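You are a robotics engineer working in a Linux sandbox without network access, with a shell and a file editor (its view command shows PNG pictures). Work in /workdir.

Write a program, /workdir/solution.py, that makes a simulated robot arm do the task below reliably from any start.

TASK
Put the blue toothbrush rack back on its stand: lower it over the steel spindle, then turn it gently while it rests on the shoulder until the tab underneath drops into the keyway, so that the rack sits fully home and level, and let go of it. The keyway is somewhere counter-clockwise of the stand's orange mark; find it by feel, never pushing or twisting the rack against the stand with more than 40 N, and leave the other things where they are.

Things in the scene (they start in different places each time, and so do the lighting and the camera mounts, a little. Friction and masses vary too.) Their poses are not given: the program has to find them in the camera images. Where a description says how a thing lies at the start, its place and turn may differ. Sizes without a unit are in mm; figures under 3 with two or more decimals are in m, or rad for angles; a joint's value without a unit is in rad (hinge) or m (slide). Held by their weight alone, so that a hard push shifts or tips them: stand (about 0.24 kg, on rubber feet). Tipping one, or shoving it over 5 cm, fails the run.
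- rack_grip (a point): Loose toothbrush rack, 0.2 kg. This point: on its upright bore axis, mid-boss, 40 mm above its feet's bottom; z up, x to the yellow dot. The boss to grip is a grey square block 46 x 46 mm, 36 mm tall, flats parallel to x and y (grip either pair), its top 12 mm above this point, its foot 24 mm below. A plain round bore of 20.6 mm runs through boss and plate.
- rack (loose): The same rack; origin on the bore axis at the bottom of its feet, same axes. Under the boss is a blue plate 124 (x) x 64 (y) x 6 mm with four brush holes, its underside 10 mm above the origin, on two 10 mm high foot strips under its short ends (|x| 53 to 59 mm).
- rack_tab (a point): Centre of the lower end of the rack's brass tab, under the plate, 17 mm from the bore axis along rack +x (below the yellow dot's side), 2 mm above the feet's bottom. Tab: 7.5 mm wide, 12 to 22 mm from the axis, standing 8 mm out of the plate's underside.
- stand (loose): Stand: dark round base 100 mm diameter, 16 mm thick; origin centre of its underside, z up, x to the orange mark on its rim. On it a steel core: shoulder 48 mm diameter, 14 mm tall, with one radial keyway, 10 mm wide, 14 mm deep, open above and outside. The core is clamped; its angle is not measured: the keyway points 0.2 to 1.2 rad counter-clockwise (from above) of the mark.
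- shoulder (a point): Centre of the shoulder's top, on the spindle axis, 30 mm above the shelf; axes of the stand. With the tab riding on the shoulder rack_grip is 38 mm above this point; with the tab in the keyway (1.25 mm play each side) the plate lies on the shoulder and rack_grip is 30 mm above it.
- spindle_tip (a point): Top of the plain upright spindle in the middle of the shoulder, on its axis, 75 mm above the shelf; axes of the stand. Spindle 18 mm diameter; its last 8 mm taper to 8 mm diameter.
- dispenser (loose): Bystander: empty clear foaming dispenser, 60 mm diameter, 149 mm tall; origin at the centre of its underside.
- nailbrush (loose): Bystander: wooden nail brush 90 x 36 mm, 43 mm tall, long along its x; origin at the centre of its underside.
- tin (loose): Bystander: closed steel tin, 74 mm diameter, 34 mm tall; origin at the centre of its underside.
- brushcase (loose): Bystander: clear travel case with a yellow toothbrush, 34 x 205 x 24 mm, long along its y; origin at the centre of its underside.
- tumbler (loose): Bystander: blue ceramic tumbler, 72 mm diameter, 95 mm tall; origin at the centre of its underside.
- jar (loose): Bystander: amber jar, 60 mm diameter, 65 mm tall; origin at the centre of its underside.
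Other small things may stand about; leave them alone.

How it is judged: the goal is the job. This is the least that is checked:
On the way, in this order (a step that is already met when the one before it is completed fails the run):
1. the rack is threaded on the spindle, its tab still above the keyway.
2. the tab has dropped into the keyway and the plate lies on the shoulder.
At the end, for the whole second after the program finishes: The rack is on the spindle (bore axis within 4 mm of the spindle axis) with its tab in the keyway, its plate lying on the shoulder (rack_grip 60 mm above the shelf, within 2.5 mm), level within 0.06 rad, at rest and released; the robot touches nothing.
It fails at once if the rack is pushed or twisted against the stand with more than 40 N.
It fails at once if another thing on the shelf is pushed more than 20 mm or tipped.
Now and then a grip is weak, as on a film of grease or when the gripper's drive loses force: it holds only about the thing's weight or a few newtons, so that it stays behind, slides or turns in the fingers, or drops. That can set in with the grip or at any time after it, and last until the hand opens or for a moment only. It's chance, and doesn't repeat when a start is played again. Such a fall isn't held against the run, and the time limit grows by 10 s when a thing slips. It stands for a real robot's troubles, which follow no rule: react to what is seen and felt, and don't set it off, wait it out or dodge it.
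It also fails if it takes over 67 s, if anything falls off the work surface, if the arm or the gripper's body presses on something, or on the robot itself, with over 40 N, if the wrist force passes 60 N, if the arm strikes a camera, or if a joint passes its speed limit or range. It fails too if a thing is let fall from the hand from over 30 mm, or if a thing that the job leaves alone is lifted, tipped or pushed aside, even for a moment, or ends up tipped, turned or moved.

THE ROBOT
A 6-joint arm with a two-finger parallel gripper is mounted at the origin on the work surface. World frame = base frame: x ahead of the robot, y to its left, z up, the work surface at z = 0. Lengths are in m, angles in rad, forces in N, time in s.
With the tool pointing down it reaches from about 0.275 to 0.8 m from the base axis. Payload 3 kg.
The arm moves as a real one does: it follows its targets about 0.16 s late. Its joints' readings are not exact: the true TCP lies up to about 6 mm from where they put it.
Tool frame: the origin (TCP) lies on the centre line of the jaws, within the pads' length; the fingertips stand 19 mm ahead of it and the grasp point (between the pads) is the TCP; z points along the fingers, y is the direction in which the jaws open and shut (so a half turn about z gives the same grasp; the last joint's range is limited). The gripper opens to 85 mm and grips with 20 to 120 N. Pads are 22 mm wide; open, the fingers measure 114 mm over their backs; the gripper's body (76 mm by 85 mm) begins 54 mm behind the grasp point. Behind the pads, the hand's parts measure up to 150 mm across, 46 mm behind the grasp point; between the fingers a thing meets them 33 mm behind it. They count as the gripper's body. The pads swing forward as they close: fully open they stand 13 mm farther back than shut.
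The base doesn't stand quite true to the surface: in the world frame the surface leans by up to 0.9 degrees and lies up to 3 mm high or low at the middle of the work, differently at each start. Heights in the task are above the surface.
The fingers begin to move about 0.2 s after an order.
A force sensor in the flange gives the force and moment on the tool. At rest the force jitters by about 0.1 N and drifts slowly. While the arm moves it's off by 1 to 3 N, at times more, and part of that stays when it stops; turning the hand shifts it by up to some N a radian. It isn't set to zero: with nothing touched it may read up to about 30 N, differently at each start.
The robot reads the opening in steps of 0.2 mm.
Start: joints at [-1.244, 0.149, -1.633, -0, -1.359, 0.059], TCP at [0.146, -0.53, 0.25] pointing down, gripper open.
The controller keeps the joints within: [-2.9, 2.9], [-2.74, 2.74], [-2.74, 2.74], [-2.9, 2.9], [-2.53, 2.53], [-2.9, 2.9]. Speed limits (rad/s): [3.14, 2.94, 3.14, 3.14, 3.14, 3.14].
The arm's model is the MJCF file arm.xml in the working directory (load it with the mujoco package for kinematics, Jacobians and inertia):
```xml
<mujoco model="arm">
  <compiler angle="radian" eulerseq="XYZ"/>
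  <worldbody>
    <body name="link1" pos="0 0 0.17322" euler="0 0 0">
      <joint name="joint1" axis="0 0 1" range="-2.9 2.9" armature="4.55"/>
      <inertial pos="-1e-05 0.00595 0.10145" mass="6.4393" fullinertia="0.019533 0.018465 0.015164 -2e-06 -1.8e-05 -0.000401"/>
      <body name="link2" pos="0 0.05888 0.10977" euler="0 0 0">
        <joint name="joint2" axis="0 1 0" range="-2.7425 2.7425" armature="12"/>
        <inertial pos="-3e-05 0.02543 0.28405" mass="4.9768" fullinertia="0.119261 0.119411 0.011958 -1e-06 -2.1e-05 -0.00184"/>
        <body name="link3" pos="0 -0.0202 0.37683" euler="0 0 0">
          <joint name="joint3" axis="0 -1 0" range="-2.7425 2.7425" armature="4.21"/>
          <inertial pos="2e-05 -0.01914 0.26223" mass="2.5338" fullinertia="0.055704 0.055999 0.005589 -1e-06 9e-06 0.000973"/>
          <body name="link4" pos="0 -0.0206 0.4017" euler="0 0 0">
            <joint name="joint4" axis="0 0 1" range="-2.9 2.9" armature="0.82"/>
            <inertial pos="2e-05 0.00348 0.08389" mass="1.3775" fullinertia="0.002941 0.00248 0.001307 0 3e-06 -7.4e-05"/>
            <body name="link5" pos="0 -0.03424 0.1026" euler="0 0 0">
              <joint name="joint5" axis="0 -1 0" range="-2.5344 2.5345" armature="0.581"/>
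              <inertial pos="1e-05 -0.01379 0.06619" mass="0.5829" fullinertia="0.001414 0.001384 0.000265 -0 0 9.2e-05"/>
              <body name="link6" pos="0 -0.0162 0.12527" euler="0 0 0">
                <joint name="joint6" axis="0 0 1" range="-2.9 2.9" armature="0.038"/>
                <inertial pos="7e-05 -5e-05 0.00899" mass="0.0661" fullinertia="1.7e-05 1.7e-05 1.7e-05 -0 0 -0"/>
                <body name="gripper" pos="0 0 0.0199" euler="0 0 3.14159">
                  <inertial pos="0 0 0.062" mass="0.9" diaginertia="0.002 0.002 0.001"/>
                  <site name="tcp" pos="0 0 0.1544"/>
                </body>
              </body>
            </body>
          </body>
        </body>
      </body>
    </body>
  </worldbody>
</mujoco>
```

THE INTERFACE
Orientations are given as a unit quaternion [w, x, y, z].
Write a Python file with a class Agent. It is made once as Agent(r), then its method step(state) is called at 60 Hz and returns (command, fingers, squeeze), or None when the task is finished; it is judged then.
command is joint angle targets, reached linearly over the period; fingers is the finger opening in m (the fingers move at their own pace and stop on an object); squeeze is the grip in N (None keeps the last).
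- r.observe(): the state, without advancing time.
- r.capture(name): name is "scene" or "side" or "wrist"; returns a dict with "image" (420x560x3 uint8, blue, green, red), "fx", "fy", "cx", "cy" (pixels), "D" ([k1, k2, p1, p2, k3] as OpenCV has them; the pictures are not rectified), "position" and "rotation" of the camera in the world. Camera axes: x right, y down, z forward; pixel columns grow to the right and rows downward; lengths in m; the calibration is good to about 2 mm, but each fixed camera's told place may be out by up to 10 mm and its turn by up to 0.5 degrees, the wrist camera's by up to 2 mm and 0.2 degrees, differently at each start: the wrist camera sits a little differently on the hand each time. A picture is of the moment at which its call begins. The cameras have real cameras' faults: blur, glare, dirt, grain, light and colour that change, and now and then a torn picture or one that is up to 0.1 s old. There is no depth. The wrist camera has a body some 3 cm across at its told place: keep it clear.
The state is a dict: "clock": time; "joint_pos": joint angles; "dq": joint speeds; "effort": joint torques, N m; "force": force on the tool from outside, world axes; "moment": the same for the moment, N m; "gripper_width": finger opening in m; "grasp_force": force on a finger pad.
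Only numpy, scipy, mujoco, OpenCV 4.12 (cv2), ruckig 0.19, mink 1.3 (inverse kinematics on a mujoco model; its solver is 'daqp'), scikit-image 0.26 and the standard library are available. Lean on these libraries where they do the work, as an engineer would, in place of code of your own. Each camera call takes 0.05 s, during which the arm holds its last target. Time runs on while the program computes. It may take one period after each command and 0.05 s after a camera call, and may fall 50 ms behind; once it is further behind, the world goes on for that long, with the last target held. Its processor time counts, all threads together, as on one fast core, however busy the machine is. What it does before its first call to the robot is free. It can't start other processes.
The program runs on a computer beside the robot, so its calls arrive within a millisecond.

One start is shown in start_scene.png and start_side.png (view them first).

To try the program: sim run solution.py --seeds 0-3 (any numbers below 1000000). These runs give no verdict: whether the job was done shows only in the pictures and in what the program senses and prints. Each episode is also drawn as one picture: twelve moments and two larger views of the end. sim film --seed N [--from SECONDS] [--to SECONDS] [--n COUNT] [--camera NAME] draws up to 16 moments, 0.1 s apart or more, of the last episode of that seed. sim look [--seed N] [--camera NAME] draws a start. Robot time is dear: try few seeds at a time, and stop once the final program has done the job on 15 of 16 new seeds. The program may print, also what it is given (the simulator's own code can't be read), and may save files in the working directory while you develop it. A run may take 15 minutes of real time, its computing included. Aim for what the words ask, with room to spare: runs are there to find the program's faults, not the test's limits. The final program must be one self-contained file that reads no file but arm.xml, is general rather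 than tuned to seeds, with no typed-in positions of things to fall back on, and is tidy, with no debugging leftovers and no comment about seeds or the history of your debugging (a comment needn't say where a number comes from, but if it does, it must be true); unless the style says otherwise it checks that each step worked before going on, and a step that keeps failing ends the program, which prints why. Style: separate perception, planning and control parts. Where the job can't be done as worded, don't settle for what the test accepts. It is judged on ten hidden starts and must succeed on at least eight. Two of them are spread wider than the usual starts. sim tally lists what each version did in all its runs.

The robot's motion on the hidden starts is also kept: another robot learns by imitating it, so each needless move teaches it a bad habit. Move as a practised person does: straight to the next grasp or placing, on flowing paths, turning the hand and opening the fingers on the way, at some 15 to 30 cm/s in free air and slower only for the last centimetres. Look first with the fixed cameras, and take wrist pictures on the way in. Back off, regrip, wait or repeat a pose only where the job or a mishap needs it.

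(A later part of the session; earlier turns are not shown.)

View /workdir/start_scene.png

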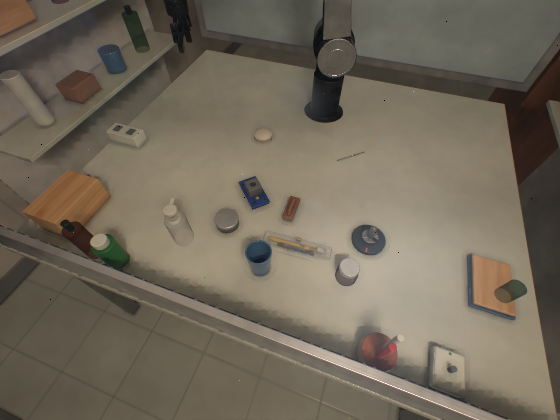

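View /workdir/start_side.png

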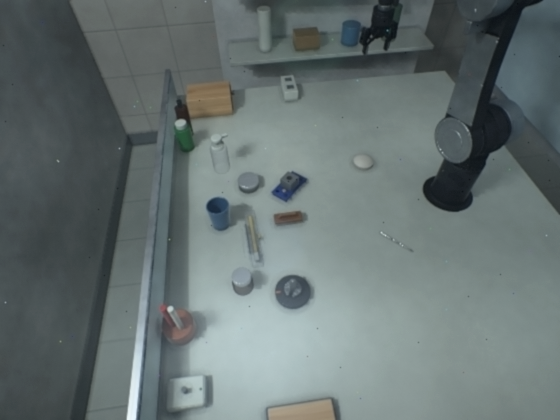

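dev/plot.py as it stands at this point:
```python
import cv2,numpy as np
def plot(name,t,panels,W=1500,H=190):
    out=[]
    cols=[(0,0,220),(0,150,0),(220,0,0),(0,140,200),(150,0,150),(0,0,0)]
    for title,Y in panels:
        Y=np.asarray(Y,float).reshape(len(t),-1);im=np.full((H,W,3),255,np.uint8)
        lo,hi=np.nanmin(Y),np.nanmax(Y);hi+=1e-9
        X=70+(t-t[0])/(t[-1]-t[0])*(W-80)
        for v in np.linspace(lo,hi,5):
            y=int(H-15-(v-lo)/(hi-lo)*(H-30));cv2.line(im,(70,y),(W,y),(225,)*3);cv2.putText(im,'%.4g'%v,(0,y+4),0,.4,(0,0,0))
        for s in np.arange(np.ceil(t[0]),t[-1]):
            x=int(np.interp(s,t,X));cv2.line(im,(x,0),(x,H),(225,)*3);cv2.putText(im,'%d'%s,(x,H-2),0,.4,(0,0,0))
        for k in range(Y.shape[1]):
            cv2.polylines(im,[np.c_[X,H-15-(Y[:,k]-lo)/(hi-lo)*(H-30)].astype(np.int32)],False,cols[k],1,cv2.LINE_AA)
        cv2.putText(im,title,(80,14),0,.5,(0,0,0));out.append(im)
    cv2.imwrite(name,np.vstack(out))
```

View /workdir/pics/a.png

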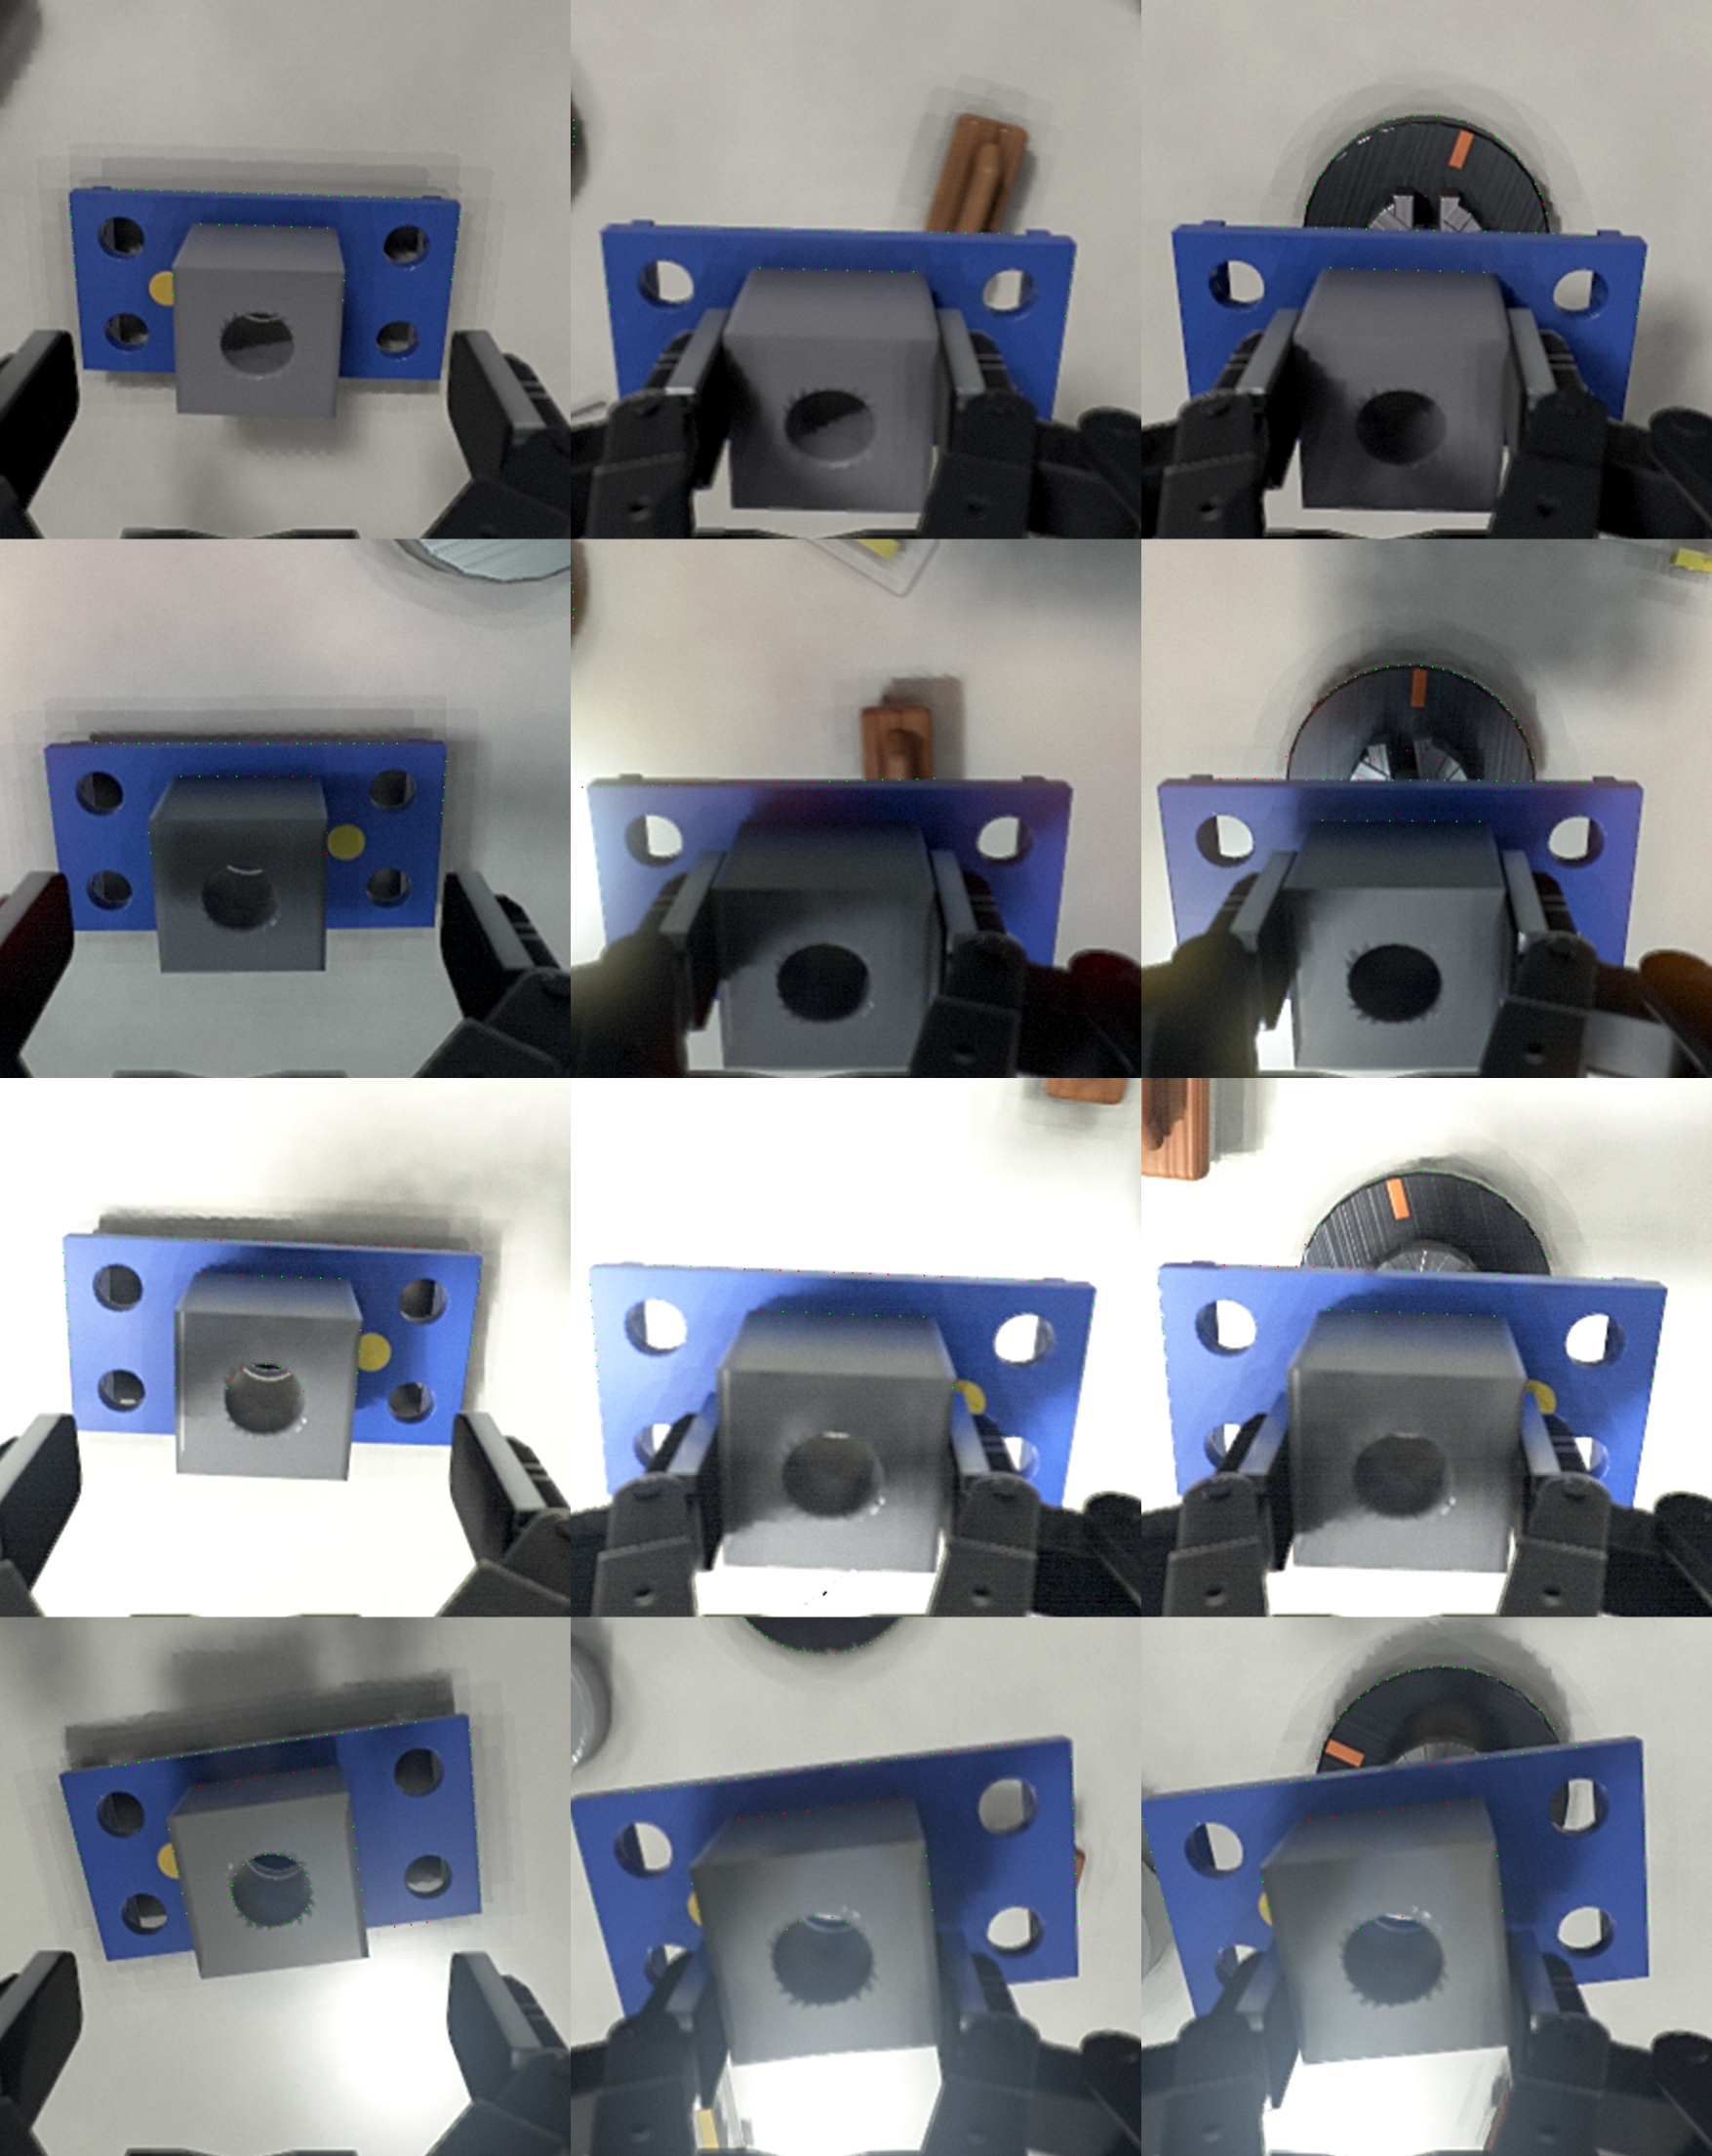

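```bash
cd /workdir; cat > dev/id.py <<'E'
import pickle,glob,numpy as np
from scipy.optimize import least_squares
from scipy.signal import lfilter
from plot import plot
np.set_printoptions(precision=4,suppress=True,linewidth=170)
for f in sorted(glob.glob('data/p1_*'))[:3]:
    log,pics,info=pickle.load(open(f,'rb'))
    t=np.array([l[0]['clock'] for l in log]);Q=np.array([l[0]['joint_pos'] for l in log]);C=np.array([l[1] for l in log])
    tt=np.arange(0,t[-1],.002);tn=np.r_[t[1:],t[-1]+1/60]
    T=np.c_[tn-1/60+1e-6,tn].ravel();E=[]
    for j in (0,1,2,4,5):
        U=np.c_[np.r_[C[0,j],C[:-1,j]],C[:,j]].ravel()
        def res(p):
            u=np.interp(tt-p[0],T,U)-U[0]
            for tau in p[1:3]:
                a=np.exp(-.002/tau);u=lfilter([1-a],[1,-a],u)
            return np.interp(t,tt,u)+U[0]-Q[:,j]
        s=least_squares(res,[.05,.04,.06],bounds=(.0005,.3),diff_step=.02);print(j,s.x,s.x.sum(),res(s.x).std());E.append(res(s.x))
    M=np.array([l[0]['moment'] for l in log]);F=np.array([l[0]['force'] for l in log]);print('noise',M[-40:].std(0),F[-40:].std(0))
plot('pics/a.png',t,[('q',Q-Q[0]),('res',np.array(E).T*1e3),('M',np.clip(M-M[0],-.15,.15)),('F',np.clip(F-F[0],-6,6))],H=280)
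E
python dev/id.py
```

View /workdir/pics/a.png

```text
0 [0.0429 0.0567 0.0567] 0.156315591294624 0.0010499034561027472
1 [0.074  0.0234 0.0746] 0.1719277146012159 0.0032141462965288186
2 [0.0679 0.0185 0.0883] 0.1747234236191384 0.0025113780631992187
4 [0.0586 0.0132 0.0868] 0.15865020190905246 0.0016928498295810993
5 [0.0223 0.0393 0.0901] 0.15174506070072874 0.00038219827787199976
noise [0.0097 0.0074 0.0057] [0.1876 0.1722 0.2105]
0 [0.0451 0.0555 0.0558] 0.15639395785216803 0.0008901125344561724
1 [0.0827 0.0116 0.0867] 0.18097985906504876 0.0028559913371464453
2 [0.0679 0.0178 0.0885] 0.17425861912900364 0.0027105252549630096
4 [0.0595 0.0132 0.0866] 0.15933571368041283 0.0021858766958317505
5 [0.022  0.0403 0.0895] 0.1517599605753277 0.0003815794491387888
noise [0.0066 0.0099 0.0053] [0.1704 0.1636 0.1622]
0 [0.043  0.0578 0.0579] 0.1585914740924941 0.0009987645723405793
1 [0.0636 0.0538 0.0481] 0.1654875312514319 0.00348174309232795
2 [0.0525 0.0545 0.0564] 0.16336708652005988 0.0032818685961260078
4 [0.0552 0.0159 0.0881] 0.15922980787700236 0.0017861395969802597
5 [0.0237 0.0359 0.0937] 0.15328381521007783 0.0009511321705394157
noise [0.0085 0.0077 0.0068] [0.1815 0.1531 0.2086]
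```

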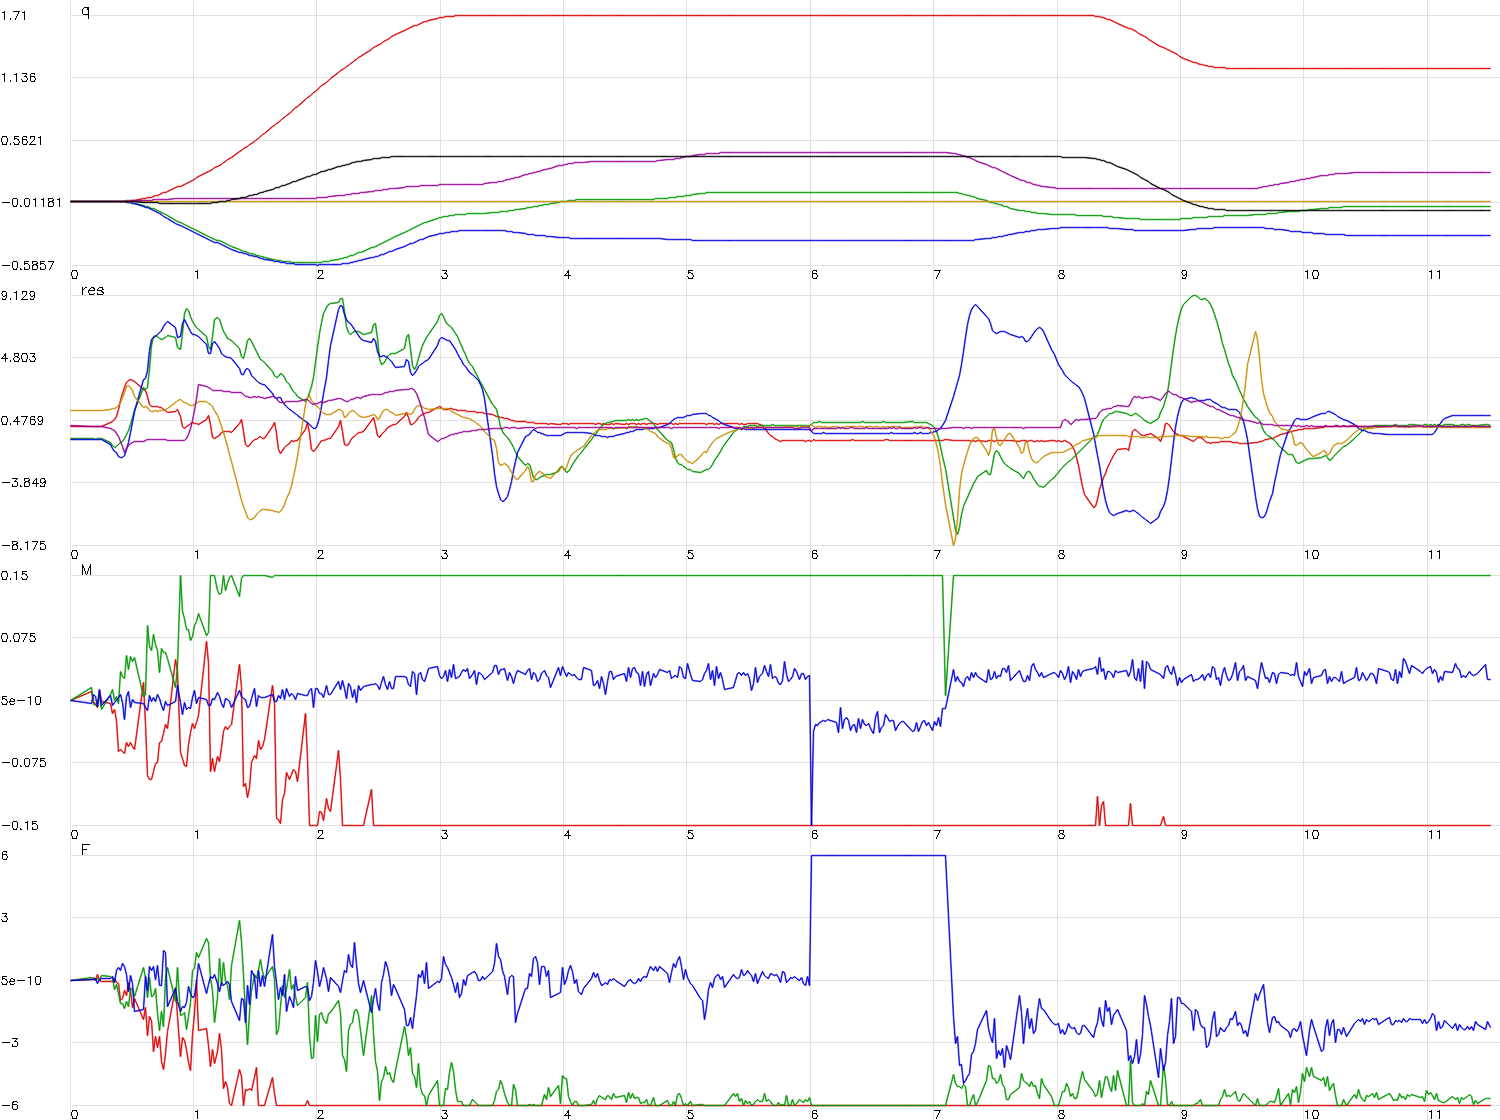

